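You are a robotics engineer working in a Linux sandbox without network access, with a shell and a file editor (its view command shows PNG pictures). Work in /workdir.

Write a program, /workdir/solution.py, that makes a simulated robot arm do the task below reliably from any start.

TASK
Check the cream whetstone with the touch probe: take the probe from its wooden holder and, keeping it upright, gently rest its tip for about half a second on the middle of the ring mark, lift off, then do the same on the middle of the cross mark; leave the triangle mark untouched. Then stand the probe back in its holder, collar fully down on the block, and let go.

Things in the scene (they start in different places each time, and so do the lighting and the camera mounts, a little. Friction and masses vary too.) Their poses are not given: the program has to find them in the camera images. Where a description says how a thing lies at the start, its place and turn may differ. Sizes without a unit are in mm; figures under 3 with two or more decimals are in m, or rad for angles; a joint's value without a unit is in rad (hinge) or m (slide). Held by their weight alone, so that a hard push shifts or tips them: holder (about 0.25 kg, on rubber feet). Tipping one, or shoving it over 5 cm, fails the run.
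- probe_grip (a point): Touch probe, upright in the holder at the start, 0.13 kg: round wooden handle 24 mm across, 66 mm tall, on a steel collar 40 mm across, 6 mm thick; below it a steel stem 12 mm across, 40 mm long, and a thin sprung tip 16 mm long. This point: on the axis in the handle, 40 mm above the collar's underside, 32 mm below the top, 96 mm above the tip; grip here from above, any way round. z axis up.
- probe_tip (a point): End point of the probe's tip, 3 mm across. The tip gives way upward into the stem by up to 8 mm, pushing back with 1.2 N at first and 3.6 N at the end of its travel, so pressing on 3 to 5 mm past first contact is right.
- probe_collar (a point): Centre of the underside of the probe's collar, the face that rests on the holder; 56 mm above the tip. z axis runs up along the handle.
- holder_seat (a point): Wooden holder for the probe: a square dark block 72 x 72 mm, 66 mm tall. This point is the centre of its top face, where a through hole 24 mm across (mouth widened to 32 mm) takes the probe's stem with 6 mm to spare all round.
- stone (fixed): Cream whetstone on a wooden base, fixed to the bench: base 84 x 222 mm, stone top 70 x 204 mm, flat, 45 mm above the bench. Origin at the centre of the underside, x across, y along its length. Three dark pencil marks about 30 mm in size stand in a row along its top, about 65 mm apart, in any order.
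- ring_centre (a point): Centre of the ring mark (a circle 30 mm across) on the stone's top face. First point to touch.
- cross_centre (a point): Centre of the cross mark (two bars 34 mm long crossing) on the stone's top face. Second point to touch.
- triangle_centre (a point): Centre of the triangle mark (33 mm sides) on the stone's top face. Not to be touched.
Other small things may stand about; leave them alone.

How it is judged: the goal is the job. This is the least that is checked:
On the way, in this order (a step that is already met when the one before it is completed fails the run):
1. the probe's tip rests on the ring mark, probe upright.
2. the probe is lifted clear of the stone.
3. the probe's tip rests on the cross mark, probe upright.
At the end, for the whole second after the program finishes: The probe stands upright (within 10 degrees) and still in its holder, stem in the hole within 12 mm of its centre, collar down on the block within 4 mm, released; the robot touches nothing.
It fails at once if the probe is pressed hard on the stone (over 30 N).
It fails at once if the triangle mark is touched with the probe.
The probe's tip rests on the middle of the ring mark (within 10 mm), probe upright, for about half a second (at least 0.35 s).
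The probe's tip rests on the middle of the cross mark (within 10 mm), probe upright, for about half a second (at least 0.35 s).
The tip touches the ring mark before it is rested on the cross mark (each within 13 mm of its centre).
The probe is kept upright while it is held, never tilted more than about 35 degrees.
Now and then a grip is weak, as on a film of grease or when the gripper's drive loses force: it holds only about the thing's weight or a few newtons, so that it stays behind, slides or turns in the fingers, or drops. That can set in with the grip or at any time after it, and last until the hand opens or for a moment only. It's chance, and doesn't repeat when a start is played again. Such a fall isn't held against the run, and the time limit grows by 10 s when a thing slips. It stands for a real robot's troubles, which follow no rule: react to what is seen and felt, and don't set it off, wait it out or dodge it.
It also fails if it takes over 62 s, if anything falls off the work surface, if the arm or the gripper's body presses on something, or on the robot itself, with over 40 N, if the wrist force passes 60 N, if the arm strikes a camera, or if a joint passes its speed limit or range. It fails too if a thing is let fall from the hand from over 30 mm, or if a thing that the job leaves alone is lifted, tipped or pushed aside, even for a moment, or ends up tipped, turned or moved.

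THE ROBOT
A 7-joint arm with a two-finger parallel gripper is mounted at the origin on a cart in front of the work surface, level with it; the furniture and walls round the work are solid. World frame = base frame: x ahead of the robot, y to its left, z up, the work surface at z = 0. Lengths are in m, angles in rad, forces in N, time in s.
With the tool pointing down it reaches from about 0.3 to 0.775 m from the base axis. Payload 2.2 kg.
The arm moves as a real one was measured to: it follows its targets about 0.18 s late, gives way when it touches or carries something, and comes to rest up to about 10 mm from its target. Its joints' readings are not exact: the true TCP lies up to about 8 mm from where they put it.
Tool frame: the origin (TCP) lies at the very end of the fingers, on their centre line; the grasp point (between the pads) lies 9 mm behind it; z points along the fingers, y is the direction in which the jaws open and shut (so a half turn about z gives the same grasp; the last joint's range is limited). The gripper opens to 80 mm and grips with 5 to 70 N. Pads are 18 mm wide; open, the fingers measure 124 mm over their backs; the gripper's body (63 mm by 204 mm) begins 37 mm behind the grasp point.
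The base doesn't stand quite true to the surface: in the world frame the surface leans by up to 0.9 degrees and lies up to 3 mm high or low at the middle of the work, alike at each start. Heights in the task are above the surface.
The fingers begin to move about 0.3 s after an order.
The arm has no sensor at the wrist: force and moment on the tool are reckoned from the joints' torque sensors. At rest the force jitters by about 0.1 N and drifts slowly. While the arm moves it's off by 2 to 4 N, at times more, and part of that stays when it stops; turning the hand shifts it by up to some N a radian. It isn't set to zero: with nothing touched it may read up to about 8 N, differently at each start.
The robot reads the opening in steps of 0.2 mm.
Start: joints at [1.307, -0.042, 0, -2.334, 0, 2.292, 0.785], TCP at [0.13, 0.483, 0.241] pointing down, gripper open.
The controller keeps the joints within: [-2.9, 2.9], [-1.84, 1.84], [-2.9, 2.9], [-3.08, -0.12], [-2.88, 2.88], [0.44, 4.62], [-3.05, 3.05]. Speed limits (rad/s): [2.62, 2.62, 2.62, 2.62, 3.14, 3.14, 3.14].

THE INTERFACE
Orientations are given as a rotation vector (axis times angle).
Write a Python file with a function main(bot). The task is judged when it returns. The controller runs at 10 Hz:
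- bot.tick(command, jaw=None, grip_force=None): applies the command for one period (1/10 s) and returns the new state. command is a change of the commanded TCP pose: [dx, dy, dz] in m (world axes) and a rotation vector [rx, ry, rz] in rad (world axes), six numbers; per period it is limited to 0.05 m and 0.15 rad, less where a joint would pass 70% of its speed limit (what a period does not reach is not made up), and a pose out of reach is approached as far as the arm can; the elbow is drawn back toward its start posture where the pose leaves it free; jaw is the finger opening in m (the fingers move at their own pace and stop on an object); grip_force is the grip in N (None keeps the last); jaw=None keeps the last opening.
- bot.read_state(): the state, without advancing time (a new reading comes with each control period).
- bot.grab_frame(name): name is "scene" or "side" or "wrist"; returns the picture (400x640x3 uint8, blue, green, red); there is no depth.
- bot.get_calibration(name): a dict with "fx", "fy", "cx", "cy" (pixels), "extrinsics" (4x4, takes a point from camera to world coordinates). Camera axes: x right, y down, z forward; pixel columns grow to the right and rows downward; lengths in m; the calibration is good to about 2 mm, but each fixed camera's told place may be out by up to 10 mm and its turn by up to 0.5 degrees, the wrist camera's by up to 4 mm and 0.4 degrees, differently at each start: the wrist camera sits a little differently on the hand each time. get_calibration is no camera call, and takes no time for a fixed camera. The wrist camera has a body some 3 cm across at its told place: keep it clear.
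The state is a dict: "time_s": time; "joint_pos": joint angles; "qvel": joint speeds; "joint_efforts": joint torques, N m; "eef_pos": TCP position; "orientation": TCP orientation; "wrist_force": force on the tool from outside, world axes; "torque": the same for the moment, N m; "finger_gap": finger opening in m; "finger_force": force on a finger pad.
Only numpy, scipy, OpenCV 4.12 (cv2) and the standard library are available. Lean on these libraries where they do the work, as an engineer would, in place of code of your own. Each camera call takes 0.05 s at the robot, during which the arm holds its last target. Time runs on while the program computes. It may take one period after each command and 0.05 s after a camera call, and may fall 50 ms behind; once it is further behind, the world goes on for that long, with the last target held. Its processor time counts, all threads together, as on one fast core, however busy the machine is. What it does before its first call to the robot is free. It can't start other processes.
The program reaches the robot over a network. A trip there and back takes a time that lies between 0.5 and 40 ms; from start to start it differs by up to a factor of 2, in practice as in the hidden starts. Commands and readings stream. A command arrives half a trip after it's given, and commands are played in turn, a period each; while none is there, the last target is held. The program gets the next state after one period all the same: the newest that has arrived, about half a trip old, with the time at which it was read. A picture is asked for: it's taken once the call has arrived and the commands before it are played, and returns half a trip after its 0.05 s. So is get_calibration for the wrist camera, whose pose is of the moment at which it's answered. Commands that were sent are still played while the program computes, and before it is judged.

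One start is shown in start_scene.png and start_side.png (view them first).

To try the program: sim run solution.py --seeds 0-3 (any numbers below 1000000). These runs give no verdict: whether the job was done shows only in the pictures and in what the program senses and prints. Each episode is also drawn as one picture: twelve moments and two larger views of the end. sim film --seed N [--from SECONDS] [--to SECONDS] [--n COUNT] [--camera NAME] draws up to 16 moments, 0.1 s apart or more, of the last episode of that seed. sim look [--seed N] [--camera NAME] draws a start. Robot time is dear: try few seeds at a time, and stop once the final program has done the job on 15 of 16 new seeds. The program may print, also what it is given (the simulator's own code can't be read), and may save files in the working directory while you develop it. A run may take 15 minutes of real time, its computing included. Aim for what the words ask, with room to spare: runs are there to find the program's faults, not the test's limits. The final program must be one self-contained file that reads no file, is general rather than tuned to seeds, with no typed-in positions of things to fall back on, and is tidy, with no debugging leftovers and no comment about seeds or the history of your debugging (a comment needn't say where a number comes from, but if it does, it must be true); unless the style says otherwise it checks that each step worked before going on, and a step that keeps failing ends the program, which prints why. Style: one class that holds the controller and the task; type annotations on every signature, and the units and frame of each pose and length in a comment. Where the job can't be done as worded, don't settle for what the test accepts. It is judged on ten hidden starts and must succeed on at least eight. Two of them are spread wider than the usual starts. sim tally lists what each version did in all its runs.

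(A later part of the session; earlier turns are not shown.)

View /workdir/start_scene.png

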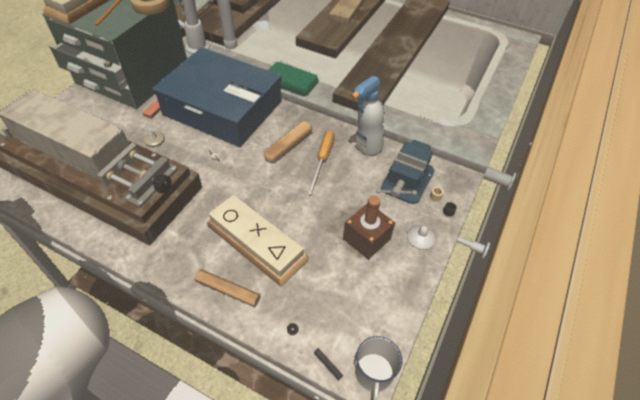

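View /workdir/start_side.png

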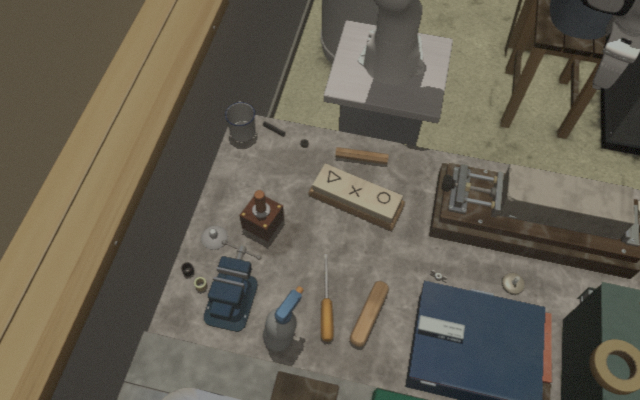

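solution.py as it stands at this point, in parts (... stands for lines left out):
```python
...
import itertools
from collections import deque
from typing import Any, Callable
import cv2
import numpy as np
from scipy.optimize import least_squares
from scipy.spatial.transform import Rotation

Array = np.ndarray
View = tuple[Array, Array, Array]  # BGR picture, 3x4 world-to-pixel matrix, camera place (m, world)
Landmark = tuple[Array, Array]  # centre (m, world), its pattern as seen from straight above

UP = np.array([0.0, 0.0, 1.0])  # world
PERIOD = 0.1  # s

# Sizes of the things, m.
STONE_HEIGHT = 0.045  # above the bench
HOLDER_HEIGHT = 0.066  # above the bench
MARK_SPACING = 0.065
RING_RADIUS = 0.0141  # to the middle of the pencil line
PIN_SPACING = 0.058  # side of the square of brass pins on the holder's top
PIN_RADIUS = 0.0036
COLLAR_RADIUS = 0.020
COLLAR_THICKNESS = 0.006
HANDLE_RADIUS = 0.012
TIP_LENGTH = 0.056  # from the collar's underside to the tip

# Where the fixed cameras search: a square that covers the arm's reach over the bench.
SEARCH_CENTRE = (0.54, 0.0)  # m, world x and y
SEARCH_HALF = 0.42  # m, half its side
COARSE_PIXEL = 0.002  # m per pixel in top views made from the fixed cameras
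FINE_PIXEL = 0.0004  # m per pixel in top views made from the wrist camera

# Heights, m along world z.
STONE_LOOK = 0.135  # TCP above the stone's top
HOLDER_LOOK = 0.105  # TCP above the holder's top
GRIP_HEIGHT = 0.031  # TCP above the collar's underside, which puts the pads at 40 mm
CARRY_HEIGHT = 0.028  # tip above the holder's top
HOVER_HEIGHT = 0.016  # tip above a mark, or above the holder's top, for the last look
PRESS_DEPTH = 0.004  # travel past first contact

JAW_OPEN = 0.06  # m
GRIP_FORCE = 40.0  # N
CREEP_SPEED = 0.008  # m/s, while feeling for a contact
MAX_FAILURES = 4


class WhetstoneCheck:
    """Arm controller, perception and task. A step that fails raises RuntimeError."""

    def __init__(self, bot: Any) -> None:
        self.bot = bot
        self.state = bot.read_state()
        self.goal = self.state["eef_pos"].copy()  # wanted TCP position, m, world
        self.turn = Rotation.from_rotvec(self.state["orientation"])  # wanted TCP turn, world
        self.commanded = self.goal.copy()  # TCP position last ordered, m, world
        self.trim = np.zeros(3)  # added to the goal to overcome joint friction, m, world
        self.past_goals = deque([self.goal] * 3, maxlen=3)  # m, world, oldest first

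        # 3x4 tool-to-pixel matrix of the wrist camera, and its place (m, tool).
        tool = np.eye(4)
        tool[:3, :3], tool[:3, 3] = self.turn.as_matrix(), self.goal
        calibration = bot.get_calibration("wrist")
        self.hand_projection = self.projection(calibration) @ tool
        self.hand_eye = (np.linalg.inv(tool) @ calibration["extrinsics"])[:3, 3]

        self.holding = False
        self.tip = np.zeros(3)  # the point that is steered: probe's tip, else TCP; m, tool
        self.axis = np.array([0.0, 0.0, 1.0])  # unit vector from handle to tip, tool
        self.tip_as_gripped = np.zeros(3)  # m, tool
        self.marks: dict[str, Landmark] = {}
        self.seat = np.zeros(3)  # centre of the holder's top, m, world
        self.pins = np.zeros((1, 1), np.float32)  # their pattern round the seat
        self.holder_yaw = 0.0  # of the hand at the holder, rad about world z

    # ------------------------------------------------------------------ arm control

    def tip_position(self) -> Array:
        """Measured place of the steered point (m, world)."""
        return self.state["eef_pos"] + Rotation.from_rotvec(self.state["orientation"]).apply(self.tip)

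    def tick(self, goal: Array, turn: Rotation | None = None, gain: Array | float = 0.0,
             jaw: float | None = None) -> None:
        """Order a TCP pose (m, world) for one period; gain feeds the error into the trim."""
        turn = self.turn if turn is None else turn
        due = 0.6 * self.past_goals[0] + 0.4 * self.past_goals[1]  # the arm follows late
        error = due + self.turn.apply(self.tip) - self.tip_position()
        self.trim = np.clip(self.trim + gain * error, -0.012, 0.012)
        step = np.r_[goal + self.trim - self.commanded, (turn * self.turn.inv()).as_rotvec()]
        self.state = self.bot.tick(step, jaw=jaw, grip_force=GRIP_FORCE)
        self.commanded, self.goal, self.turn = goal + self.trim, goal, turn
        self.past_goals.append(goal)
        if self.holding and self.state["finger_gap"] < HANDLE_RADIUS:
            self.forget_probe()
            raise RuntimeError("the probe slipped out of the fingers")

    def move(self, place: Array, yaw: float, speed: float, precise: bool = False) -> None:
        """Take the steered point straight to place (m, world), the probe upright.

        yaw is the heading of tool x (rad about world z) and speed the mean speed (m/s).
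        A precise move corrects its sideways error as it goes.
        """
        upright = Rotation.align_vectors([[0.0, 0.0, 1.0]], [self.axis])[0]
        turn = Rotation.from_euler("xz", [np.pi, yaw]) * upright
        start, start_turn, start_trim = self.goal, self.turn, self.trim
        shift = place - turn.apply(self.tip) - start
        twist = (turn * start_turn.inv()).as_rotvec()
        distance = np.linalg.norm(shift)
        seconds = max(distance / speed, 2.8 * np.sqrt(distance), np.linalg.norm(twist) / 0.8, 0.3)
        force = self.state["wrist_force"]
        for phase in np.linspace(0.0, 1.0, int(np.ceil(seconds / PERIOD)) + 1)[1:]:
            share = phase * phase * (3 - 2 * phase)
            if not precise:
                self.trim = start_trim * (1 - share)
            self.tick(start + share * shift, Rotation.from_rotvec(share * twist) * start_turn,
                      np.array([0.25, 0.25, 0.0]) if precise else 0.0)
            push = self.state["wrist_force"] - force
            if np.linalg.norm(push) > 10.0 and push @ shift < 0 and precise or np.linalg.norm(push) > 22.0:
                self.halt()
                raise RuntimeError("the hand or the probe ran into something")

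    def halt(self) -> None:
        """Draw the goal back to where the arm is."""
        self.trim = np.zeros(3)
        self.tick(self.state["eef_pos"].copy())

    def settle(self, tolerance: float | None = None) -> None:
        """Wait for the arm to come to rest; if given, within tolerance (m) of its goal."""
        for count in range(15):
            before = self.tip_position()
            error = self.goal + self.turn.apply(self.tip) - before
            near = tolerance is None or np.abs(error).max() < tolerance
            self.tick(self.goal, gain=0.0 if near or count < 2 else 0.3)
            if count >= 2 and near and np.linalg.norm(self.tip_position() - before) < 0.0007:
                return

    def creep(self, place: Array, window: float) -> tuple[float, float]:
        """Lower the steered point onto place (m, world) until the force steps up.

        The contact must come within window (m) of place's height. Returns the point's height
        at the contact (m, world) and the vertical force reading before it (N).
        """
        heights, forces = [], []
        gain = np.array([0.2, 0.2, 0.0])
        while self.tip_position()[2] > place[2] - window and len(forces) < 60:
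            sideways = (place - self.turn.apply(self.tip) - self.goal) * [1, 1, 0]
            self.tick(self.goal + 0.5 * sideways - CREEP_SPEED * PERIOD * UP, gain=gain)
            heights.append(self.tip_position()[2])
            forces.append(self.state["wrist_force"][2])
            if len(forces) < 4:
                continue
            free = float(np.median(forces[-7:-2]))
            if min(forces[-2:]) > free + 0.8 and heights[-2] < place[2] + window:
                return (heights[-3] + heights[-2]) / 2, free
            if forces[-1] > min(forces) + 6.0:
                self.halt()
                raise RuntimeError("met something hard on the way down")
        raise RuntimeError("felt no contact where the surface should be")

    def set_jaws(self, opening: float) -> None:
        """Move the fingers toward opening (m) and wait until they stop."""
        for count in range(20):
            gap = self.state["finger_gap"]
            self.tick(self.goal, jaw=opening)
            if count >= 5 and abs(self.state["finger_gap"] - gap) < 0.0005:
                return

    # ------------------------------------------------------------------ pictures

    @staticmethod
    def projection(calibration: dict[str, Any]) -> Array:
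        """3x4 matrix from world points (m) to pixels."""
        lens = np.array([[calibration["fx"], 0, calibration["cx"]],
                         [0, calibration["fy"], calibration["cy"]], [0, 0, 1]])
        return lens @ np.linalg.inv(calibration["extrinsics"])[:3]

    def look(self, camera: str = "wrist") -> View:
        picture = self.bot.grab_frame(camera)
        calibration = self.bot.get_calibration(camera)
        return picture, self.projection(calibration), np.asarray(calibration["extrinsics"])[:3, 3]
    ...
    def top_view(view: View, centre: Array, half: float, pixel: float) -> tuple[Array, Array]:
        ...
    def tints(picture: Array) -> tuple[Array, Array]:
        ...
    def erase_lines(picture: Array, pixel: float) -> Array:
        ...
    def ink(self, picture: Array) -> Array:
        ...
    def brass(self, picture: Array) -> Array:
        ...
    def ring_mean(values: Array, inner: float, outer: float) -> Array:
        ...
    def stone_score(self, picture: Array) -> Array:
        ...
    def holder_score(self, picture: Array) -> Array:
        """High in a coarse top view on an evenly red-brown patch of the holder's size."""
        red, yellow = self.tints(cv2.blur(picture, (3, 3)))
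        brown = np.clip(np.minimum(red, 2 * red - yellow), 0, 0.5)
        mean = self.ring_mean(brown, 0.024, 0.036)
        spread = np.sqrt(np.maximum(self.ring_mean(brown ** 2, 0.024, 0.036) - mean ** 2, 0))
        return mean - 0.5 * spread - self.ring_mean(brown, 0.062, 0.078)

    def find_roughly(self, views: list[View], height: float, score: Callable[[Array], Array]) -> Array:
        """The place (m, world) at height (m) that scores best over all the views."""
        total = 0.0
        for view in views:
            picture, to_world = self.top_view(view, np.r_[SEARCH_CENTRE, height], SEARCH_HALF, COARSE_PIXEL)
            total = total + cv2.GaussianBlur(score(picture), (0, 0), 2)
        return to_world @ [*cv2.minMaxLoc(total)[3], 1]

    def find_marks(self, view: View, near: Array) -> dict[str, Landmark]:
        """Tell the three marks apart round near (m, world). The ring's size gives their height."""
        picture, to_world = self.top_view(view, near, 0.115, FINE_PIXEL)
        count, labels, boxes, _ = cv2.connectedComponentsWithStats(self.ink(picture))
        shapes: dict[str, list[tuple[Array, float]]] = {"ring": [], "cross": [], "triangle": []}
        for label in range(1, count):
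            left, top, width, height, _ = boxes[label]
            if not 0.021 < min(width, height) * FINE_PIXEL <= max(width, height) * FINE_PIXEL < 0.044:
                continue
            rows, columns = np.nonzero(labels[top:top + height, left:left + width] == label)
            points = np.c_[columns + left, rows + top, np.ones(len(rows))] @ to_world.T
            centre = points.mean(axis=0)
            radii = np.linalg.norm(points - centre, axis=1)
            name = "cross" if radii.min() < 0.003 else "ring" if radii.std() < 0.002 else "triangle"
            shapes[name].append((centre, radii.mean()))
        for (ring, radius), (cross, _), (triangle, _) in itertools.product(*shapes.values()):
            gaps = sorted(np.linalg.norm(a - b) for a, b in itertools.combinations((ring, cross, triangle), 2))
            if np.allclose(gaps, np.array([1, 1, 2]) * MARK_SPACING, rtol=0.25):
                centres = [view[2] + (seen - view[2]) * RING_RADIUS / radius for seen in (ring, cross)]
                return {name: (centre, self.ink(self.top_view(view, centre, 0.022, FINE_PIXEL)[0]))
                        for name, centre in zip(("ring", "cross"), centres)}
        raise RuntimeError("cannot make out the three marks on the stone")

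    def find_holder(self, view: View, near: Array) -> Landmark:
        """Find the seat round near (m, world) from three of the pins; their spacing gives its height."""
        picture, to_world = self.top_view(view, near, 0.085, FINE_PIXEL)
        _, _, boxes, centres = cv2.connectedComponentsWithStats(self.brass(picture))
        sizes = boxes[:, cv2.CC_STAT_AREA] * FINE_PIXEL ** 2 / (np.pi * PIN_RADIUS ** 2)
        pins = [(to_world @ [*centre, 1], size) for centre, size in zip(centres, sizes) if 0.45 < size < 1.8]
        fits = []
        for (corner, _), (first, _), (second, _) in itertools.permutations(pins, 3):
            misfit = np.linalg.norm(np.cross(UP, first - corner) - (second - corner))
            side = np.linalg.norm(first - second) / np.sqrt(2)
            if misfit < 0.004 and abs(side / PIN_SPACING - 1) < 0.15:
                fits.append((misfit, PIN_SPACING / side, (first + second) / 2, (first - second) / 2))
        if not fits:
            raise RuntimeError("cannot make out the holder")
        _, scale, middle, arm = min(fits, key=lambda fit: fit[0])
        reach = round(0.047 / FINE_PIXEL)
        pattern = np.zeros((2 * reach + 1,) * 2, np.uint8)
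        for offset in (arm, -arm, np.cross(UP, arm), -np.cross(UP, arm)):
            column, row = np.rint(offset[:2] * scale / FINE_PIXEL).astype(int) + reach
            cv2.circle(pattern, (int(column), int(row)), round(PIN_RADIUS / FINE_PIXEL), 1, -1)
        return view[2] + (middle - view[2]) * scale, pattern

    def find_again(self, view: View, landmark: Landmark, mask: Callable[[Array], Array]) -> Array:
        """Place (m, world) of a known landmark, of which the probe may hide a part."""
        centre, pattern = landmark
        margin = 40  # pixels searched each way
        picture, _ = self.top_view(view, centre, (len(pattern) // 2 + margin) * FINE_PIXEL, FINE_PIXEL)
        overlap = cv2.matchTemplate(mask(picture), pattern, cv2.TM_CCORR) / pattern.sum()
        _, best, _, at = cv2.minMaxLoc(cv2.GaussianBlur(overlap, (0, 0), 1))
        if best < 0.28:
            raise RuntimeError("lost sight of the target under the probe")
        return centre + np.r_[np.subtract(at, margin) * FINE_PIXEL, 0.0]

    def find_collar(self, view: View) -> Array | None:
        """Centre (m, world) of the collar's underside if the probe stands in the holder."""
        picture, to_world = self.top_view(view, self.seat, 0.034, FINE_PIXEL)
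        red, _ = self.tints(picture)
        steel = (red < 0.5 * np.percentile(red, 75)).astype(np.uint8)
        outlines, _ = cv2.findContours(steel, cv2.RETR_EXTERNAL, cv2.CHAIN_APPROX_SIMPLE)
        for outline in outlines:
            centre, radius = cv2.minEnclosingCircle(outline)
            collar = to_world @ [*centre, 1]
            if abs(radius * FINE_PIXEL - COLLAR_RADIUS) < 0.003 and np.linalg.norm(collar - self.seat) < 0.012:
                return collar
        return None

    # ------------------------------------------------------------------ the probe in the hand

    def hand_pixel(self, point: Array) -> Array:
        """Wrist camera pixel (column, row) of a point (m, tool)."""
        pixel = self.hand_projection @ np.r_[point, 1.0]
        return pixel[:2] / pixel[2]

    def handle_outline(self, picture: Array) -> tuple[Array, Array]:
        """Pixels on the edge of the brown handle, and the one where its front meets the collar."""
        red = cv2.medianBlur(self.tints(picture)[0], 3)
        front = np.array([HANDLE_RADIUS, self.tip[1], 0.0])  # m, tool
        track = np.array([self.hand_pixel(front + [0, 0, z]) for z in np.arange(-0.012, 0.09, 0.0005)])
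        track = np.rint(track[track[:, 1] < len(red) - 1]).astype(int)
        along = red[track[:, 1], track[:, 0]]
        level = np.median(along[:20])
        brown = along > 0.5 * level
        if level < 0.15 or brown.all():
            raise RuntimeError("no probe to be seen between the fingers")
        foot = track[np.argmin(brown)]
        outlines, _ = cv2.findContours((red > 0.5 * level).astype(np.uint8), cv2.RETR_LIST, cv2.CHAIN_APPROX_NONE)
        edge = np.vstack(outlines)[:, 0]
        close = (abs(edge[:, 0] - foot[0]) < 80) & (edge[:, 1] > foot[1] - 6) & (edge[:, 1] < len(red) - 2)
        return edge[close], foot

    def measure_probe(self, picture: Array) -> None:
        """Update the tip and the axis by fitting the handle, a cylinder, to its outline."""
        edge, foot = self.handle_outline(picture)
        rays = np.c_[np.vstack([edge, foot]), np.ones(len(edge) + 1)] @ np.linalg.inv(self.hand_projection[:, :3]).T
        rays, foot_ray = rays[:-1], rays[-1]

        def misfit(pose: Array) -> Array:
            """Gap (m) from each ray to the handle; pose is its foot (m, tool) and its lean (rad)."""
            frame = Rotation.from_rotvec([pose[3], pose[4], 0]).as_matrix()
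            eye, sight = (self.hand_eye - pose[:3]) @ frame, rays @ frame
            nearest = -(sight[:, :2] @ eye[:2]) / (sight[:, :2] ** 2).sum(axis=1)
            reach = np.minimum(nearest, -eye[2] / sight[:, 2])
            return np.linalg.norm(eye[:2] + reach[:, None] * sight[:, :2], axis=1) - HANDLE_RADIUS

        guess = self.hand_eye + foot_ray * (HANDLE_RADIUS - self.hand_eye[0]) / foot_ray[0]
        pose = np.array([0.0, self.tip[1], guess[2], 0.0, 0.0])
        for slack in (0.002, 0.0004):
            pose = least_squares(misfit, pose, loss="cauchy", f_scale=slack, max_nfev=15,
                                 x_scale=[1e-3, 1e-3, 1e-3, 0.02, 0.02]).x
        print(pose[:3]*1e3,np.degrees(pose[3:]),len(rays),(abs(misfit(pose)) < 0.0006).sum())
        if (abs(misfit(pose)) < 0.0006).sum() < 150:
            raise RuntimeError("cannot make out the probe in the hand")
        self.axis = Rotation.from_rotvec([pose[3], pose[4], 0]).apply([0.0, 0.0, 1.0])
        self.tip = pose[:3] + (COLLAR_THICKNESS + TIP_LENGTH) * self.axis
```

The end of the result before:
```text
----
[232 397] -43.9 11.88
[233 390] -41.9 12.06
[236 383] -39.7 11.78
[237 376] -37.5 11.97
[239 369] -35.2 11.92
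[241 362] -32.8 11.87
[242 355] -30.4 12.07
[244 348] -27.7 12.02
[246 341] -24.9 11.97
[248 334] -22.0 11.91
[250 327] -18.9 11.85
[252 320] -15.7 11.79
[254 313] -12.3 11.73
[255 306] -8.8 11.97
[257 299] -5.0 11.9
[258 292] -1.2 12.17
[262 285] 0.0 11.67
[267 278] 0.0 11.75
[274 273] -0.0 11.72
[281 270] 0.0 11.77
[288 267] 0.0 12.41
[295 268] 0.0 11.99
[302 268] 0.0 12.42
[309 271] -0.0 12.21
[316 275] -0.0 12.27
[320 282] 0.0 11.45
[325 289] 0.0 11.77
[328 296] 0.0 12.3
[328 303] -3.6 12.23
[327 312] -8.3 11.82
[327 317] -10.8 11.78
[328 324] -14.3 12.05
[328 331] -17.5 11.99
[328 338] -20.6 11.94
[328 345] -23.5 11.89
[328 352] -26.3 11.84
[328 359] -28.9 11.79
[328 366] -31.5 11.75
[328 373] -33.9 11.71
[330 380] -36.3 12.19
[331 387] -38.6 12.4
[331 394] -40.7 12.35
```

```bash
cd /workdir; python3 - <<'E'
s=open('solution.py').read()
a=s.index('    # ------------------------------------------------------------------ arm control')
b=s.index('    # ------------------------------------------------------------------ pictures')
s=s[:a]+'''    # ------------------------------------------------------------------ arm control

    def tip_position(self) -> Array:
        """Measured place of the steered point (m, world)."""
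        return self.state["eef_pos"] + Rotation.from_rotvec(self.state["orientation"]).apply(self.tip)

    def tick(self, goal: Array, turn: Rotation | None = None, gain: float = 0.0) -> None:
        """Order a TCP pose (m, world) for one period; gain feeds the sideways error into the trim."""
        turn = self.turn if turn is None else turn
        due = 0.6 * self.past_goals[0] + 0.4 * self.past_goals[1]  # the arm follows late
        error = due + self.turn.apply(self.tip) - self.tip_position()
        self.trim = np.clip(self.trim + gain * error * LEVEL, -0.014, 0.014)
        step = np.r_[goal + self.trim - self.commanded, (turn * self.turn.inv()).as_rotvec()]
        self.state = self.bot.tick(step, jaw=self.jaw, grip_force=GRIP_FORCE)
        self.commanded, self.goal, self.turn = goal + self.trim, goal, turn
        self.past_goals.append(goal)
        if self.holding and self.state["finger_gap"] < HANDLE_RADIUS:
            self.forget_probe()
            raise RuntimeError("the probe slipped out of the fingers")

    def move(self, place: Array, yaw: float, speed: float, precise: bool = False) -> None:
        """Take the steered point straight to place (m, world), the probe upright.

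        yaw is the heading of tool x (rad about world z) and speed the highest mean speed (m/s).
        A precise move corrects its sideways error as it goes, and stops at a smaller force.
        """
        lean = np.cross(self.axis, [0.0, 0.0, 1.0])  # rad, tool
        turn = Rotation.from_euler("xz", [np.pi, yaw]) * Rotation.from_rotvec(lean)
        start, start_turn, start_trim = self.goal, self.turn, self.trim
        shift = place - turn.apply(self.tip) - start
        twist = (turn * start_turn.inv()).as_rotvec()
        distance = np.linalg.norm(shift)
        seconds = max(distance / speed, np.sqrt(6 * distance / ACCELERATION), np.linalg.norm(twist) / 0.8)
        force = self.state["wrist_force"]
        for phase in np.linspace(0.0, 1.0, int(seconds / PERIOD) + 2)[1:]:
            share = phase * phase * (3 - 2 * phase)
            if not precise:
                self.trim = start_trim * (1 - share)
            self.tick(start + share * shift, Rotation.from_rotvec(share * twist) * start_turn,
                      0.25 if precise else 0.0)
            if np.linalg.norm(self.state["wrist_force"] - force) > (9.0 if precise else 22.0):
                self.halt()
                raise RuntimeError("the hand or the probe ran into something")

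    def rise_to(self, height: float) -> None:
        """Lift the steered point straight up to height (m, world) if it is well below it."""
        if self.tip_position()[2] < height - 0.012:
            heading = self.turn.apply([0.0, 1.0, 0.0])
            place = (self.goal + self.turn.apply(self.tip)) * LEVEL + height * UP
            self.move(place, np.arctan2(heading[0], -heading[1]), 0.12)
            self.tick(self.goal)

    def halt(self) -> None:
        """Draw the goal back to where the arm is."""
        self.trim = np.zeros(3)
        self.tick(self.state["eef_pos"].copy())

    def settle(self, tolerance: float = np.inf) -> None:
        """Wait until the arm is at rest and sideways within tolerance (m) of its goal."""
        for count in range(15):
            before = self.tip_position()
            near = np.linalg.norm((self.goal + self.turn.apply(self.tip) - before) * LEVEL) < tolerance
            self.tick(self.goal, gain=0.0 if near else 0.3)
            if count >= 2 and near and np.linalg.norm(self.tip_position() - before) < 0.0008:
                return

    def creep(self, place: Array, window: float) -> tuple[float, float]:
        """Lower the steered point onto place (m, world) until the vertical force steps up.

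        The contact must come within window (m) of place's height. Returns the point's height
        at the contact (m, world) and the vertical force reading before it (N).
        """
        heights, forces = [self.tip_position()[2]], [self.state["wrist_force"][2]]
        while heights[-1] > place[2] - window and len(forces) < 60:
            sideways = (place - self.turn.apply(self.tip) - self.goal) * LEVEL
            speed = CREEP_SPEED * (2 if heights[-1] > place[2] + 2 * window else 1)
            self.tick(self.goal + 0.5 * sideways - speed * PERIOD * UP, gain=0.2)
            heights.append(self.tip_position()[2])
            forces.append(self.state["wrist_force"][2])
            if len(forces) < 4:
                continue
            free = float(np.median(forces[-7:-2]))
            if min(forces[-2:]) > free + CONTACT_FORCE and heights[-2] < place[2] + window:
                return (heights[-3] + heights[-2]) / 2, free
            if forces[-1] > min(forces) + 6.0:
                self.halt()
                raise RuntimeError("met something hard on the way down")
        raise RuntimeError("felt no contact where the surface should be")

    def set_jaws(self, opening: float) -> None:
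        """Move the fingers toward opening (m) and wait until they stop."""
        self.jaw = opening
        for count in range(20):
            gap = self.state["finger_gap"]
            self.tick(self.goal)
            if count >= 5 and abs(self.state["finger_gap"] - gap) < 0.0005:
                return

'''+s[b:]
s=s.replace('''PERIOD = 0.1  # s
''','''LEVEL = np.array([1.0, 1.0, 0.0])  # keeps a world vector's horizontal part
PERIOD = 0.1  # s
''').replace('''GRIP_HEIGHT = 0.031  # TCP above the collar's underside, which puts the pads at 40 mm
CARRY_HEIGHT = 0.028''','''GRIP_HEIGHT = 0.034  # TCP above the collar's underside; keeps the palm off the handle's top
CARRY_HEIGHT = 0.035''').replace('''MAX_FAILURES = 4
''','''CONTACT_FORCE = 0.8  # N, a step in the force that counts as a contact
ACCELERATION = 0.8  # m/s^2
SLIP_LIMIT = 0.004  # m, shift of the probe in the fingers that calls for a fresh grip
MAX_FAILURES = 5
''').replace('''from the collar's underside to the tip
''','''from the collar's underside to the tip
BALL_RADIUS = 0.003  # of the tip's rounded end as the camera shows it
''')
a=s.index('        self.holding = False');b=s.index('        self.seat = np.zeros(3)')
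s=s[:a]+'''        self.jaw = JAW_OPEN  # m
        self.holding = False
        self.tip = np.zeros(3)  # the steered point: the probe's tip if held, else the TCP; m, tool
        self.axis = np.array([0.0, 0.0, 1.0])  # unit vector from handle to tip, tool
        self.foot = np.zeros(3)  # centre of the handle's lower end, m, tool
        self.foot_as_gripped = np.zeros(3)  # m, tool
        self.grip_is_poor = False

        self.to_touch = ["ring", "cross"]
        self.marks: dict[str, Landmark] = {}
'''+s[b:]
a=s.index('        guess = self.hand_eye')
s=s[:a]+'''        guess = self.hand_eye + foot_ray * (HANDLE_RADIUS - self.hand_eye[0]) / foot_ray[0]
        pose = np.array([0.0, self.foot[1], guess[2], 0.0, 0.0])
        for slack in (0.002, 0.0007, 0.0004):
            pose = least_squares(misfit, pose, loss="cauchy", f_scale=slack, max_nfev=12,
                                 x_scale=[1e-3, 1e-3, 1e-3, 0.02, 0.02]).x
            rays = rays[abs(misfit(pose)) < 3 * slack]
            if len(rays) < 150:
                raise RuntimeError("cannot make out the probe in the hand")
        length = COLLAR_THICKNESS + TIP_LENGTH
        self.foot = pose[:3]
        self.axis = Rotation.from_rotvec([pose[3], pose[4], 0]).apply([0.0, 0.0, 1.0])
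        ball = self.find_ball(picture, self.foot + (length - BALL_RADIUS) * self.axis)
        if ball is not None:
            self.axis = (ball - self.foot) / np.linalg.norm(ball - self.foot)
        self.tip = self.foot + length * self.axis

    def find_ball(self, picture: Array, near: Array) -> Array | None:
        """Centre of the tip's rounded end round near (both m, tool), if it shows against its background."""
        column, row = np.rint(self.hand_pixel(near)).astype(int)
        left, top = column - 18, row - 20
        patch = cv2.medianBlur(picture[top:top + 56, left:left + 37], 3)
        red, yellow = self.tints(patch)
        collar = np.s_[-12:, 8:-8]
        steel = np.hypot(red - np.median(red[collar]), yellow - np.median(yellow[collar])) < 0.08
        steel &= patch[..., 1] > 0.2 * patch[..., 1].max()
        core = cv2.erode(steel.astype(np.uint8), cv2.getStructuringElement(cv2.MORPH_ELLIPSE, (9, 9)))
        rows, columns = np.nonzero(core)
        if len(rows) == 0 or not 5 < rows.min() < 28:
            return None
        end = columns[rows <= rows.min() + 3]
        if np.ptp(end) > 7:
            return None
        ray = self.hand_rays(np.array([left + end.mean(), top + rows.min() + 2]))
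        return self.hand_eye + ray * (near[2] - self.hand_eye[2]) / ray[2]

    def forget_probe(self) -> None:
        """Steer the empty hand again."""
        self.holding = self.grip_is_poor = False
        self.tip, self.foot, self.axis = np.zeros(3), np.zeros(3), np.array([0.0, 0.0, 1.0])

    def check_grip(self) -> View:
        """Look at the probe and fail if it has shifted or the grip is slack. Returns the view."""
        view = self.look()
        self.measure_probe(view[0])
        shift = np.linalg.norm(self.foot - self.foot_as_gripped)
        if shift > SLIP_LIMIT or self.state["finger_force"] < 0.4 * GRIP_FORCE:
            self.grip_is_poor = True
            raise RuntimeError(f"poor grip: {self.state['finger_force']:.0f} N, probe moved {shift * 1e3:.0f} mm")
        return view

    # ------------------------------------------------------------------ the task

    def survey(self) -> None:
        """Find the stone and the holder with the fixed cameras, then the marks from close by."""
        views = [self.look("scene"), self.look("side")]
        stone = self.find_roughly(views, STONE_HEIGHT, self.stone_score)
        self.seat = self.find_roughly(views, HOLDER_HEIGHT, self.holder_score)
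        # The further to the right, the more the wide hand turns its narrow side to the wall.
        self.holder_yaw = float(np.interp(-self.seat[1], [0.18, 0.30], [0.0, 1.2]))
        self.move(stone + (STONE_LOOK + 0.03) * UP, 0.0, 0.25)
        self.move(stone + STONE_LOOK * UP, 0.0, 0.12)
        self.settle()
        self.marks = self.find_marks(self.look(), stone)

    def inspect_holder(self) -> Array:
        """Look at the holder with the empty hand. Returns the standing probe's collar (m, world)."""
        if self.jaw < JAW_OPEN:
            self.set_jaws(JAW_OPEN)
        self.rise_to(self.seat[2] + HOLDER_LOOK)
        self.move(self.seat + HOLDER_LOOK * UP, self.holder_yaw, 0.2)
        self.settle()
        view = self.look()
        self.seat, self.pins = self.find_holder(view, self.seat)
        collar = self.find_collar(view)
        if collar is None:
            raise RuntimeError("the probe is not standing in its holder")
        return collar

    def pick_up(self) -> None:
        """Grip the probe and draw it out of the holder."""
        collar = self.inspect_holder()
        self.move(collar + GRIP_HEIGHT * UP, self.holder_yaw, 0.07, precise=True)
        self.settle(0.002)
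        self.set_jaws(0.0)
        if abs(self.state["finger_gap"] - 2 * HANDLE_RADIUS) > 0.004:
            raise RuntimeError("the fingers did not close on the handle")
        self.measure_probe(self.look()[0])
        self.holding, self.foot_as_gripped = True, self.foot
        self.rise_to(self.seat[2] + CARRY_HEIGHT)
        self.settle()
        self.check_grip()

    def carry_to(self, place: Array, yaw: float) -> None:
        """Take the tip over place (m, world), clear of holder and stone; yaw in rad about world z."""
        height = self.seat[2] + CARRY_HEIGHT
        self.rise_to(height)
        self.move(place * LEVEL + height * UP, yaw, 0.2)

    def touch(self, name: str) -> None:
        """Rest the tip on the middle of a mark, then lift it off."""
        centre, pattern = self.marks[name]
        self.carry_to(centre, 0.0)
        self.check_grip()
        self.move(centre + HOVER_HEIGHT * UP, 0.0, 0.07, precise=True)
        self.settle()
        centre = self.find_again(self.check_grip(), (centre, pattern), self.ink)
        contact, free = self.creep(centre, 0.007)

        # The arm is about as soft as the tip's spring, so it is led on until it nears the depth.
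        self.tick(self.goal - 0.003 * UP)
        for _ in range(12):
            depth, force = contact - self.tip_position()[2], self.state["wrist_force"][2] - free
            if depth > PRESS_DEPTH - 0.0018 and force > 1.4 or force > 3.0:
                break
            self.tick(self.goal - CREEP_SPEED * PERIOD * UP)
        forces = []
        for _ in range(4):
            self.tick(self.goal)
            forces.append(self.state["wrist_force"][2] - free)
        centre = self.find_again(self.look(), (centre, pattern), self.ink)
        miss = np.linalg.norm((self.tip_position() - centre) * LEVEL)
        depth = contact - self.tip_position()[2]
        self.tick(self.goal + 0.008 * UP)
        self.rise_to(self.seat[2] + CARRY_HEIGHT)

        report = f"{name}: {miss * 1e3:.1f} mm off centre, pressed {depth * 1e3:.1f} mm with {np.mean(forces):.1f} N"
        if min(forces) < 1.0 or miss > 0.006:
            raise RuntimeError(f"poor touch on the {report}")
        print(f"touched the {report}")
        self.to_touch.remove(name)
        self.marks = {other: (place * LEVEL + contact * UP, shape) for other, (place, shape) in self.marks.items()}

    def put_back(self) -> None:
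        """Lower the probe into the holder until the collar is felt to land, and let go."""
        self.measure_probe(self.look()[0])
        if np.linalg.norm((self.tip_position() - self.seat) * LEVEL) > 0.015:
            self.carry_to(self.seat, self.holder_yaw)
            self.measure_probe(self.look()[0])
        if self.tip_position()[2] > self.seat[2] - 0.015:
            self.move(self.seat + HOVER_HEIGHT * UP, self.holder_yaw, 0.07, precise=True)
            self.settle()
            view = self.look()
            self.measure_probe(view[0])
            self.seat = self.find_again(view, (self.seat, self.pins), self.brass)
            self.move(self.seat + (HOVER_HEIGHT - 0.004) * UP, self.holder_yaw, 0.07, precise=True)
            self.settle(0.0025)
        seated = self.seat - TIP_LENGTH * UP
        self.move(seated + 0.010 * UP, self.holder_yaw, 0.05, precise=True)
        self.creep(seated, 0.006)
        self.tick(self.goal - 0.002 * UP)
        self.forget_probe()
        self.set_jaws(JAW_OPEN)

    def finish_job(self) -> None:
        """Do what is left of the job, from whatever state the last step left."""
        if not self.marks:
            self.survey()
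        if self.grip_is_poor:
            self.put_back()
        if self.to_touch and not self.holding:
            self.pick_up()
        while self.to_touch:
            self.touch(self.to_touch[0])
        if self.holding:
            self.put_back()
        self.inspect_holder()

    def run(self) -> None:
        """Work until the job is done or has failed too often."""
        for _ in range(MAX_FAILURES):
            try:
                self.finish_job()
                print("done: both marks touched, the probe stands in its holder")
                return
            except RuntimeError as fault:
                print(f"at {self.state['time_s']:.1f} s: {fault}")
        print("giving up: the job keeps failing for the reasons above")


def main(bot: Any) -> None:
    WhetstoneCheck(bot).run()
'''
s=s.replace('''        rays = np.c_[np.vstack([edge, foot]), np.ones(len(edge) + 1)] @ np.linalg.inv(self.hand_projection[:, :3]).T
        rays, foot_ray = rays[:-1], rays[-1]
''','''        rays, foot_ray = self.hand_rays(edge), self.hand_rays(foot)
''').replace('''    def handle_outline(''','''    def hand_rays(self, pixels: Array) -> Array:
        """Directions (tool) in which the wrist camera sees pixels (column, row)."""
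        return np.insert(pixels, 2, 1, axis=-1) @ np.linalg.inv(self.hand_projection[:, :3]).T

    def handle_outline(''').replace("[HANDLE_RADIUS, self.tip[1], 0.0]","[HANDLE_RADIUS, self.foot[1], 0.0]")
open('solution.py','w').write(s)
E
sed -i '/^from scipy.spatial.transform import Rotation$/,$d' a3.py; sed -i 's/print(.   .,i,w.tip\*1e3/print("   ",i,w.foot*1e3,w.tip*1e3/' a3.py; python3 a3.py | tail -13
cat > devtail.py <<'E'


import pickle as _pk, time as _tm, traceback as _tb
np.set_printoptions(precision=1,suppress=True,linewidth=160)
class _Bot:
    def __init__(s,b): s.b=b;s.L=[];s.F=[];s.w=None
    def tick(s,c,**k):
        r=s.b.tick(c,**k);s.L.append((s.w.goal.copy(),s.w.trim.copy(),s.w.tip.copy(),r));return r
    def read_state(s): return s.b.read_state()
    def grab_frame(s,n): s.F.append([n,s.b.grab_frame(n),None,s.b.read_state()]);return s.F[-1][1]
    def get_calibration(s,n):
        c=s.b.get_calibration(n)
        if s.F: s.F[-1][2]=c
        else: s.c0=(c,s.b.read_state())
        return c
def main(bot):
    b=_Bot(bot);w=WhetstoneCheck(b);b.w=w;N=[]
    def wrap(n,f):
        g=getattr(w,n)
        def h(*a,**k):
            r=g(*a,**k);N.append(f"{w.state['time_s']:.1f} [{len(b.L)},{len(b.F)-1}] {n} {f(r,a)}");return r
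        setattr(w,n,h)
    wrap('find_roughly',lambda r,a:r*1e3)
    wrap('find_marks',lambda r,a:[v[0]*1e3 for v in r.values()])
    wrap('find_holder',lambda r,a:r[0]*1e3)
    wrap('find_collar',lambda r,a:None if r is None else (r-w.seat)*1e3)
    wrap('find_again',lambda r,a:f"shift {(r-a[1][0])*1e3} tip-off {(w.tip_position()-r)*1e3}")
    wrap('find_ball',lambda r,a:None if r is None else (r-a[1])*1e3)
    wrap('measure_probe',lambda r,a:f"foot {w.foot*1e3} tip {w.tip*1e3}")
    wrap('creep',lambda r,a:f"contact-expected {(r[0]-a[0][2])*1e3:.1f} off {(w.tip_position()-a[0])*1e3}")
    try: w.run()
    except Exception: print(_tb.format_exc())
    name=f'd/r_{_tm.time_ns()}';_pk.dump((b.L,b.F,b.c0,N),open(name+'.pkl','wb'));open(name+'.txt','w').write('\n'.join(N)+'\n')
    print(name,' | '.join(x.split('creep')[1] for x in N if 'creep' in x));print([x for x in N if 'collar' in x][-1:], 'minF',min([l[3]['finger_force'] for l in b.L if l[2].any()]+[99]))
E
cat > go.sh <<'E'
cat solution.py devtail.py > dev.py; sim run dev.py --seeds $1
E
sh go.sh 1-2; tail -n 100 d/r_*.txt
```

```text
    4 [-3.92  1.16 21.57] [-4.78  0.25 83.56] [300.88 225.73] 0.017
    5 [-4.11  1.14 21.93] [-3.68  0.2  83.93] [300.78 223.44] 0.01
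    6 [-4.2   1.18 22.09] [-5.54  0.25 84.07] [300.98 226.66] 0.011
    7 [-4.14  1.21 21.97] [-3.13  0.37 83.96] [301.1  222.41] 0.011
    8 [-4.26  1.21 21.95] [-3.68  0.28 83.94] [300.94 223.43] 0.011
    9 [-4.2   1.2  22.05] [-3.16  0.29 84.03] [300.94 222.4 ] 0.011
    10 [-4.2   1.2  22.06] [-3.17  0.37 84.05] [301.1 222.4] 0.012
    11 [-4.14  1.2  21.97] [-3.13  0.34 83.95] [301.03 222.4 ] 0.012
    12 [-4.59  1.13 22.16] [-7.8  -0.36 84.05] [299.88 230.73] 0.011
    13 [-4.18  1.18 21.92] [-3.67  0.31 83.91] [300.99 223.43] 0.011
    14 [-4.17  1.14 22.03] [-3.73  0.25 84.03] [300.9  223.44] 0.011
    15 [-4.17  1.16 21.97] [-3.7   0.31 83.97] [301.   223.43] 0.011
    16 [-3.92  1.14 21.57] [-4.83  0.17 83.56] [300.73 225.82] 0.014
seed 1: ran (33.82 s, 0.11 s of it while the program computed)
  peaks (forces smoothed over 0.04 s; joint_speed as a share of its limit): {'wrist_N': 2.93, 'joint_speed': 0.26}
  printed:
    touched the ring: 1.7 mm off centre, pressed 4.0 mm with 1.8 N
    touched the cross: 1.6 mm off centre, pressed 4.8 mm with 2.9 N
    done: both marks touched, the probe stands in its holder
    d/r_1799225444037544429  contact-expected -2.8 off [ 0.7 -0.4 -3. ] |  contact-expected 0.2 off [ 0.8 -0.2 -0.1] |  contact-expected -0.4 off [ 1.8 -0.9 -0.8]
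    ['32.4 [307,15] find_collar [ 4.3 -2.6  0. ]'] minF 39.848194140940905
seed 2: ran (33.45 s, 0.11 s of it while the program computed)
  peaks (forces smoothed over 0.04 s; joint_speed as a share of its limit): {'wrist_N': 2.87, 'joint_speed': 0.49}
  printed:
    touched the ring: 0.8 mm off centre, pressed 4.2 mm with 2.4 N
    touched the cross: 4.2 mm off centre, pressed 4.4 mm with 2.2 N
    done: both marks touched, the probe stands in its holder
    d/r_1799225445624570954  contact-expected -0.2 off [-0.9 -0.  -0.4] |  contact-expected 0.4 off [ 1.4 -0.1  0.2] |  contact-expected -1.3 off [ 0.1  0.6 -1.6]
    ['32.0 [302,15] find_collar [ 2.2 -0.5  0. ]'] minF 39.71961434930563
seed 1 drawn, picture: /workdir/pics/film_5_1.png
seed 2 drawn, picture: /workdir/pics/film_5_2.png
2 run
==> d/r_1799225444037544429.txt <==
0.0 [0,1] find_roughly [582. -58.  45.]
0.0 [0,1] find_roughly [ 504. -216.   66.]
4.1 [38,2] find_marks [array([ 602. , -124.2,   53.7]), array([560.7,   1.1,  53.7])]
5.7 [53,3] find_holder [ 501.4 -220.    72.5]
5.7 [53,3] find_collar [-1.  -0.1  0. ]
8.7 [82,4] find_ball None
8.7 [82,4] measure_probe foot [-1.8 -1.8 31.4] tip [-0.4 -0.  93.4]
10.1 [95,5] find_ball [ 1.  -0.3  0. ]
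10.1 [95,5] measure_probe foot [-2.6 -1.9 32.7] tip [-1.2 -0.6 94.7]
11.3 [106,6] find_ball None
11.3 [106,6] measure_probe foot [-2.5 -1.9 32.6] tip [-2.2 -0.2 94.6]
12.6 [118,7] find_ball [ 0.7 -0.3  0. ]
12.6 [118,7] measure_probe foot [-2.7 -1.9 32.9] tip [-1.9 -0.6 94.9]
12.6 [118,7] find_again shift [-1.2 -2.   0. ] tip-off [ 2.7  2.  14.4]
15.2 [143,7] creep contact-expected -2.8 off [ 0.7 -0.4 -3. ]
16.0 [151,8] find_again shift [-0.4  0.8  0. ] tip-off [ 1.  -1.3 -6.8]
18.1 [171,9] find_ball [ 1.3 -0.4  0. ]
18.1 [171,9] measure_probe foot [-2.6 -1.8 32.6] tip [-1.2 -0.6 94.6]
19.3 [181,10] find_ball [ 1.  -0.2  0. ]
19.3 [181,10] measure_probe foot [-2.5 -1.8 32.4] tip [-1.7 -0.6 94.4]
19.3 [181,10] find_again shift [0.  1.2 0. ] tip-off [-6.1 -2.6 15.4]
21.5 [202,10] creep contact-expected 0.2 off [ 0.8 -0.2 -0.1]
22.2 [209,11] find_again shift [-0.4  0.4  0. ] tip-off [ 1.5 -0.5 -4.5]
23.2 [218,12] find_ball [ 1.4 -0.3  0. ]
23.2 [218,12] measure_probe foot [-2.6 -1.8 32.6] tip [-1.2 -0.5 94.6]
24.7 [232,13] find_ball [ 1.2 -0.3 -0. ]
24.7 [232,13] measure_probe foot [-2.6 -1.9 32.6] tip [-1.2 -0.5 94.6]
25.6 [240,14] find_ball [ 1.  -0.3  0. ]
25.6 [240,14] measure_probe foot [-2.5 -1.9 32.7] tip [-1.2 -0.5 94.6]
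25.6 [240,14] find_again shift [-0.4 -1.6  0. ] tip-off [-2.9  3.5 16.8]
29.9 [282,14] creep contact-expected -0.4 off [ 1.8 -0.9 -0.8]
32.4 [307,15] find_holder [ 500.7 -221.5   72.5]
32.4 [307,15] find_collar [ 4.3 -2.6  0. ]

==> d/r_1799225445624570954.txt <==
0.0 [0,1] find_roughly [522.  -6.  45.]
0.0 [0,1] find_roughly [ 568. -280.   66.]
3.8 [35,2] find_marks [array([516.7, -22.2,  50.8]), array([537.8,  39.9,  50.8])]
6.0 [56,3] find_holder [ 549.6 -303.2   73.3]
6.0 [56,3] find_collar [-0.6 -0.6  0. ]
8.4 [79,4] find_ball None
8.4 [79,4] measure_probe foot [ 0.7 -0.1 29.5] tip [-1.4 -1.6 91.4]
10.0 [94,5] find_ball None
10.0 [94,5] measure_probe foot [-0.  -0.2 30.9] tip [-2.6 -1.8 92.8]
11.7 [109,6] find_ball None
11.7 [109,6] measure_probe foot [-0.3 -0.2 31.2] tip [-3.3 -1.8 93.1]
12.8 [119,7] find_ball None
12.8 [119,7] measure_probe foot [-0.4 -0.2 31.3] tip [-3.3 -1.8 93.2]
12.8 [119,7] find_again shift [0.  0.8 0. ] tip-off [-4.8 -2.7 14.9]
14.8 [138,7] creep contact-expected -0.2 off [-0.9 -0.  -0.4]
15.5 [145,8] find_again shift [0.  0.8 0. ] tip-off [ 0.2 -0.8 -4.4]
17.4 [163,9] find_ball None
17.4 [163,9] measure_probe foot [-0.4 -0.2 31.3] tip [-3.4 -1.8 93.2]
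18.7 [175,10] find_ball None
18.7 [175,10] measure_probe foot [-0.4 -0.2 31.3] tip [-3.4 -1.8 93.2]
18.7 [175,10] find_again shift [0.4 0.8 0. ] tip-off [ 0.7 -0.8 14.2]
20.8 [195,10] creep contact-expected 0.4 off [ 1.4 -0.1  0.2]
21.6 [203,11] find_again shift [5.2 2.8 0. ] tip-off [-3.2 -2.7 -4. ]
22.7 [212,12] find_ball None
22.7 [212,12] measure_probe foot [-0.3 -0.2 31.2] tip [-3.3 -1.8 93.1]
24.8 [232,13] find_ball None
24.8 [232,13] measure_probe foot [-0.2 -0.2 31. ] tip [-2.9 -1.8 93. ]
25.7 [240,14] find_ball None
25.7 [240,14] measure_probe foot [-0.4 -0.3 31.4] tip [-3.4 -1.9 93.3]
25.7 [240,14] find_again shift [-0.8 -0.4  0. ] tip-off [-0.6  4.4 13.8]
29.6 [278,14] creep contact-expected -1.3 off [ 0.1  0.6 -1.6]
32.0 [302,15] find_holder [ 548.3 -303.6   72.4]
32.0 [302,15] find_collar [ 2.2 -0.5  0. ]
```

```bash
cd /workdir; cat > show.py <<'E'
import sys,pickle,cv2,numpy as np,glob
# usage: show.py nlast frames...
fs=sorted(glob.glob('d/r_*.pkl'))[-int(sys.argv[1]):];rows=[]
for f in fs:
    L,F,c0,N=pickle.load(open(f,'rb'))
    rows.append(np.hstack([cv2.resize(cv2.convertScaleAbs(F[min(int(i),len(F)-1)][1][150:350,200:400],alpha=1.4),None,fx=1.6,fy=1.6) for i in sys.argv[2:]]))
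cv2.imwrite('m.png',np.vstack(rows))
E
python3 show.py 2 4 7 8 10 11 14
```

View /workdir/m.png

View /workdir/pics/film_5_2.png

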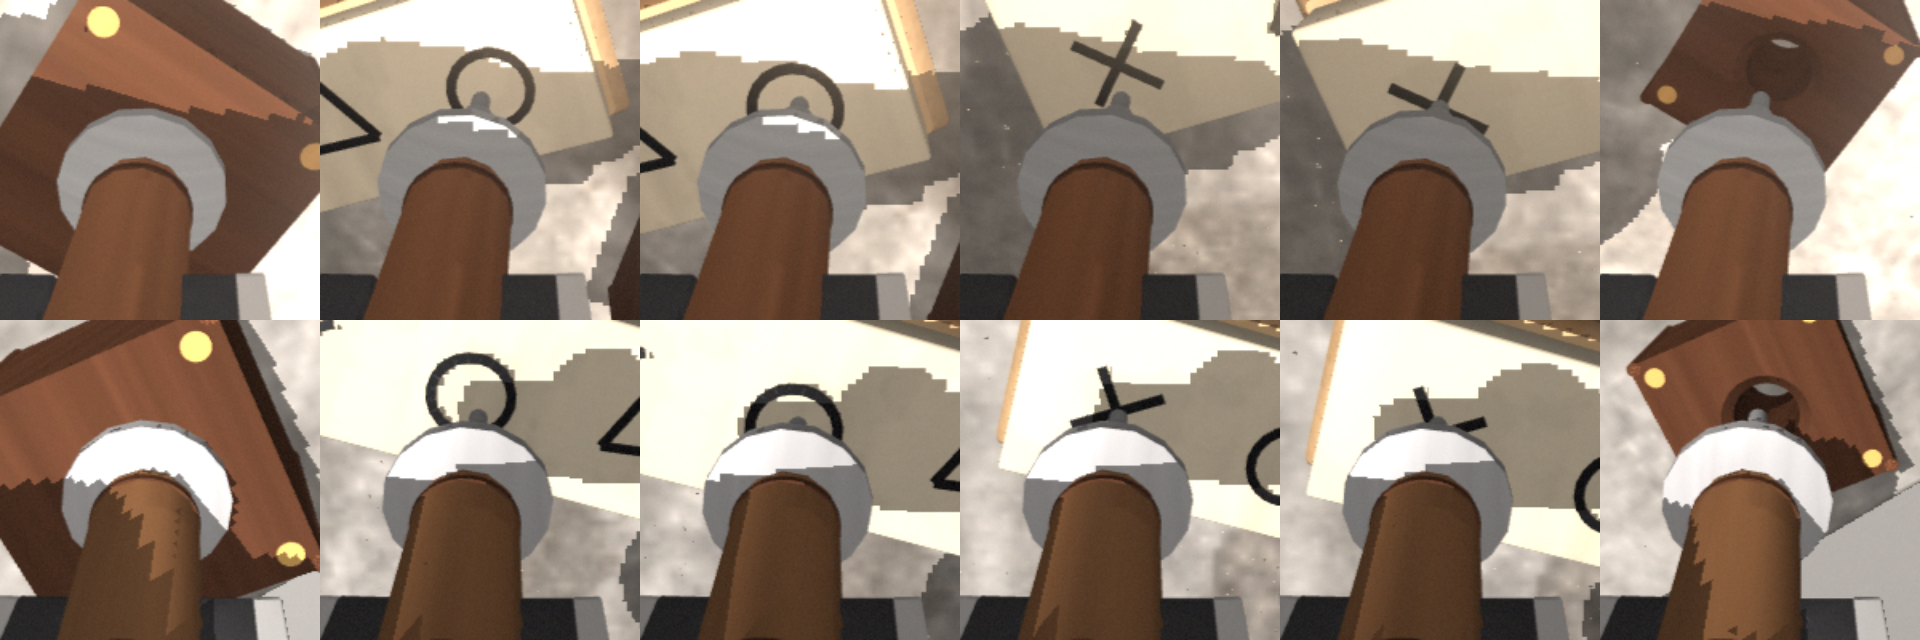

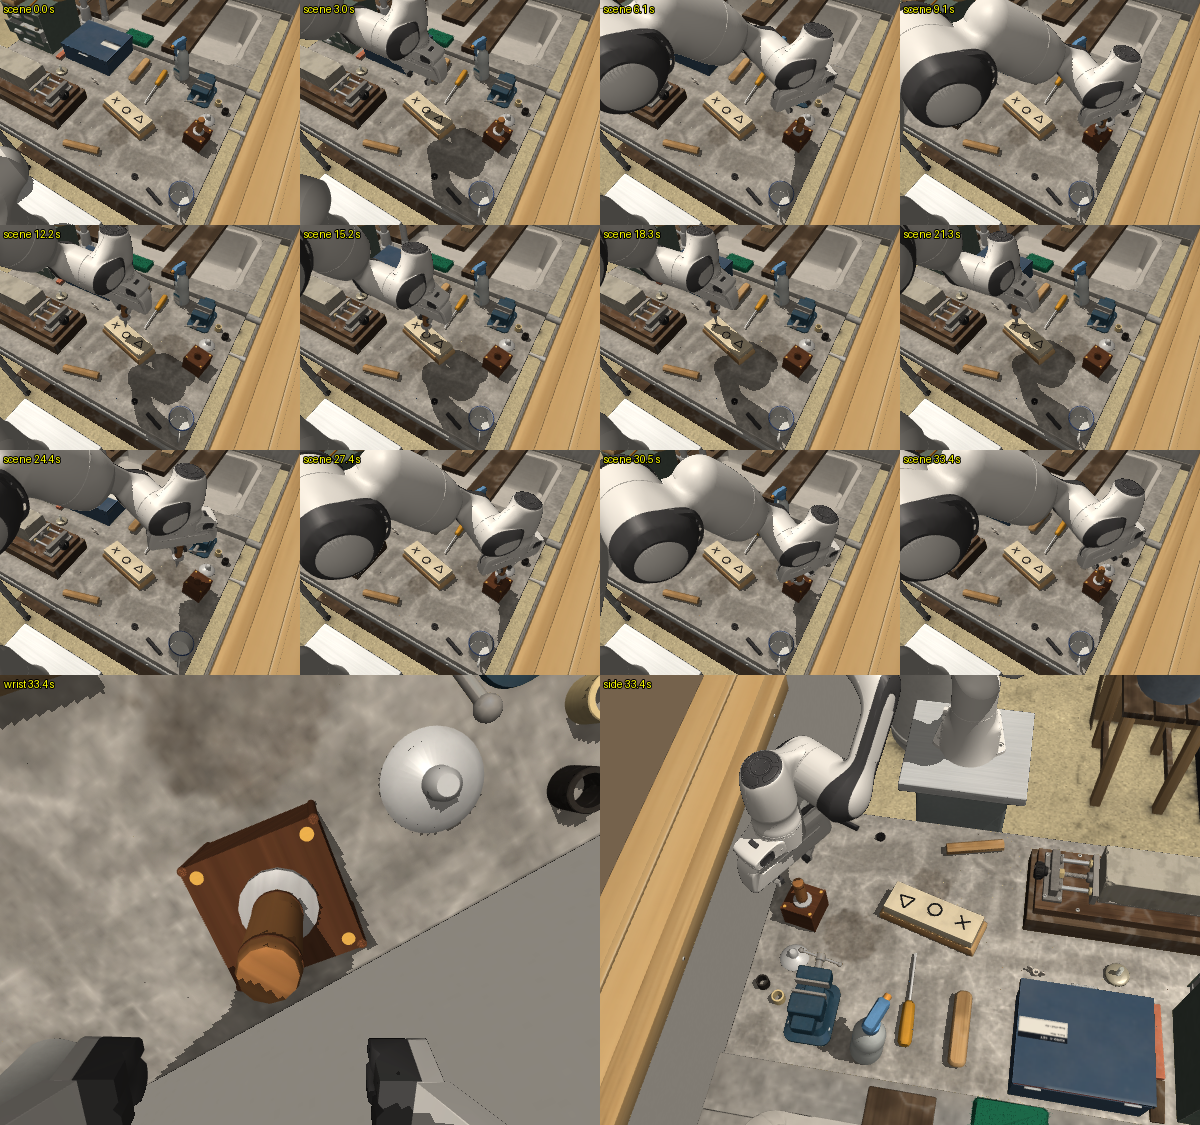

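```bash
cd /workdir; sh go.sh 10-15 | grep -v drawn
```

```text
seed 10: ran (32.77 s, 0.1 s of it while the program computed)
  peaks (forces smoothed over 0.04 s; joint_speed as a share of its limit): {'wrist_N': 4.28, 'joint_speed': 0.25}
  printed:
    touched the ring: 1.9 mm off centre, pressed 4.3 mm with 1.8 N
    touched the cross: 1.6 mm off centre, pressed 4.2 mm with 2.6 N
    done: both marks touched, the probe stands in its holder
    d/r_1799225511789543651  contact-expected -0.4 off [ 1.2 -0.4 -0.6] |  contact-expected 0.9 off [ 1.2 -0.1  0.5] |  contact-expected -0.7 off [ 0.1  0.2 -0.9]
    ['31.4 [297,15] find_collar [ 2.4 -1.3  0. ]'] minF 39.95395203586668
seed 11: ran (32.38 s, 0.1 s of it while the program computed)
  peaks (forces smoothed over 0.04 s; joint_speed as a share of its limit): {'wrist_N': 2.62, 'joint_speed': 0.2}
  printed:
    touched the ring: 2.6 mm off centre, pressed 4.0 mm with 3.4 N
    touched the cross: 0.4 mm off centre, pressed 4.1 mm with 2.9 N
    done: both marks touched, the probe stands in its holder
    d/r_1799225515399297556  contact-expected 0.8 off [ 2.1 -0.4  0.4] |  contact-expected -0.7 off [ 0.3  0.1 -0.9] |  contact-expected -0.1 off [ 0.1  0.1 -0.4]
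    ['30.9 [292,15] find_collar [ 2.  -2.9  0. ]'] minF 39.56084478646517
seed 12: ran (34.78 s, 0.1 s of it while the program computed)
  peaks (forces smoothed over 0.04 s; joint_speed as a share of its limit): {'wrist_N': 2.42, 'joint_speed': 0.35}
  printed:
    touched the ring: 0.9 mm off centre, pressed 4.9 mm with 2.4 N
    touched the cross: 0.9 mm off centre, pressed 4.4 mm with 2.4 N
    done: both marks touched, the probe stands in its holder
    d/r_1799225512735073444  contact-expected -2.0 off [-0.  -0.3 -2.1] |  contact-expected 0.9 off [ 0.2 -0.1  0.6] |  contact-expected -0.1 off [-0.1  0.4 -0.4]
    ['33.3 [313,15] find_collar [ 2.6 -1.   0. ]'] minF 39.94232271797955
seed 13: ran (34.45 s, 0.09 s of it while the program computed)
  peaks (forces smoothed over 0.04 s; joint_speed as a share of its limit): {'wrist_N': 3.39, 'joint_speed': 0.48}
  printed:
    touched the ring: 0.3 mm off centre, pressed 4.7 mm with 2.6 N
    touched the cross: 2.2 mm off centre, pressed 4.3 mm with 2.8 N
    done: both marks touched, the probe stands in its holder
    d/r_1799225513897696175  contact-expected -1.3 off [-0.7  0.1 -1.4] |  contact-expected -0.1 off [ 2.1  0.1 -0.3] |  contact-expected -0.3 off [-0.   0.4 -0.5]
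    ['33.0 [311,15] find_collar [ 2.3 -0.3  0. ]'] minF 39.88979687914252
seed 14: ran (33.0 s, 0.1 s of it while the program computed)
  peaks (forces smoothed over 0.04 s; joint_speed as a share of its limit): {'wrist_N': 4.89, 'joint_speed': 0.53}
  printed:
    touched the ring: 0.9 mm off centre, pressed 4.2 mm with 2.7 N
    touched the cross: 2.2 mm off centre, pressed 4.0 mm with 3.0 N
    done: both marks touched, the probe stands in its holder
    d/r_1799225534267888651  contact-expected -0.1 off [ 0.3 -0.2 -0.2] |  contact-expected 0.1 off [1.3 0.  0.1] |  contact-expected -1.5 off [ 0.   0.6 -1.6]
    ['31.6 [299,15] find_collar [1.7 0.5 0. ]'] minF 39.457964189350605
seed 15: ran (33.27 s, 0.08 s of it while the program computed)
  peaks (forces smoothed over 0.04 s; joint_speed as a share of its limit): {'wrist_N': 2.47, 'joint_speed': 0.41}
  printed:
    touched the ring: 1.6 mm off centre, pressed 4.4 mm with 2.6 N
    touched the cross: 1.1 mm off centre, pressed 4.2 mm with 2.5 N
    done: both marks touched, the probe stands in its holder
    d/r_1799225538768290403  contact-expected -1.6 off [ 0.6 -0.4 -1.8] |  contact-expected -0.4 off [-0.2  0.2 -0.9] |  contact-expected -1.3 off [ 0.  -0.  -1.5]
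    ['31.9 [301,15] find_collar [ 2.1 -1.8  0. ]'] minF 39.91192376241088
6 run
```

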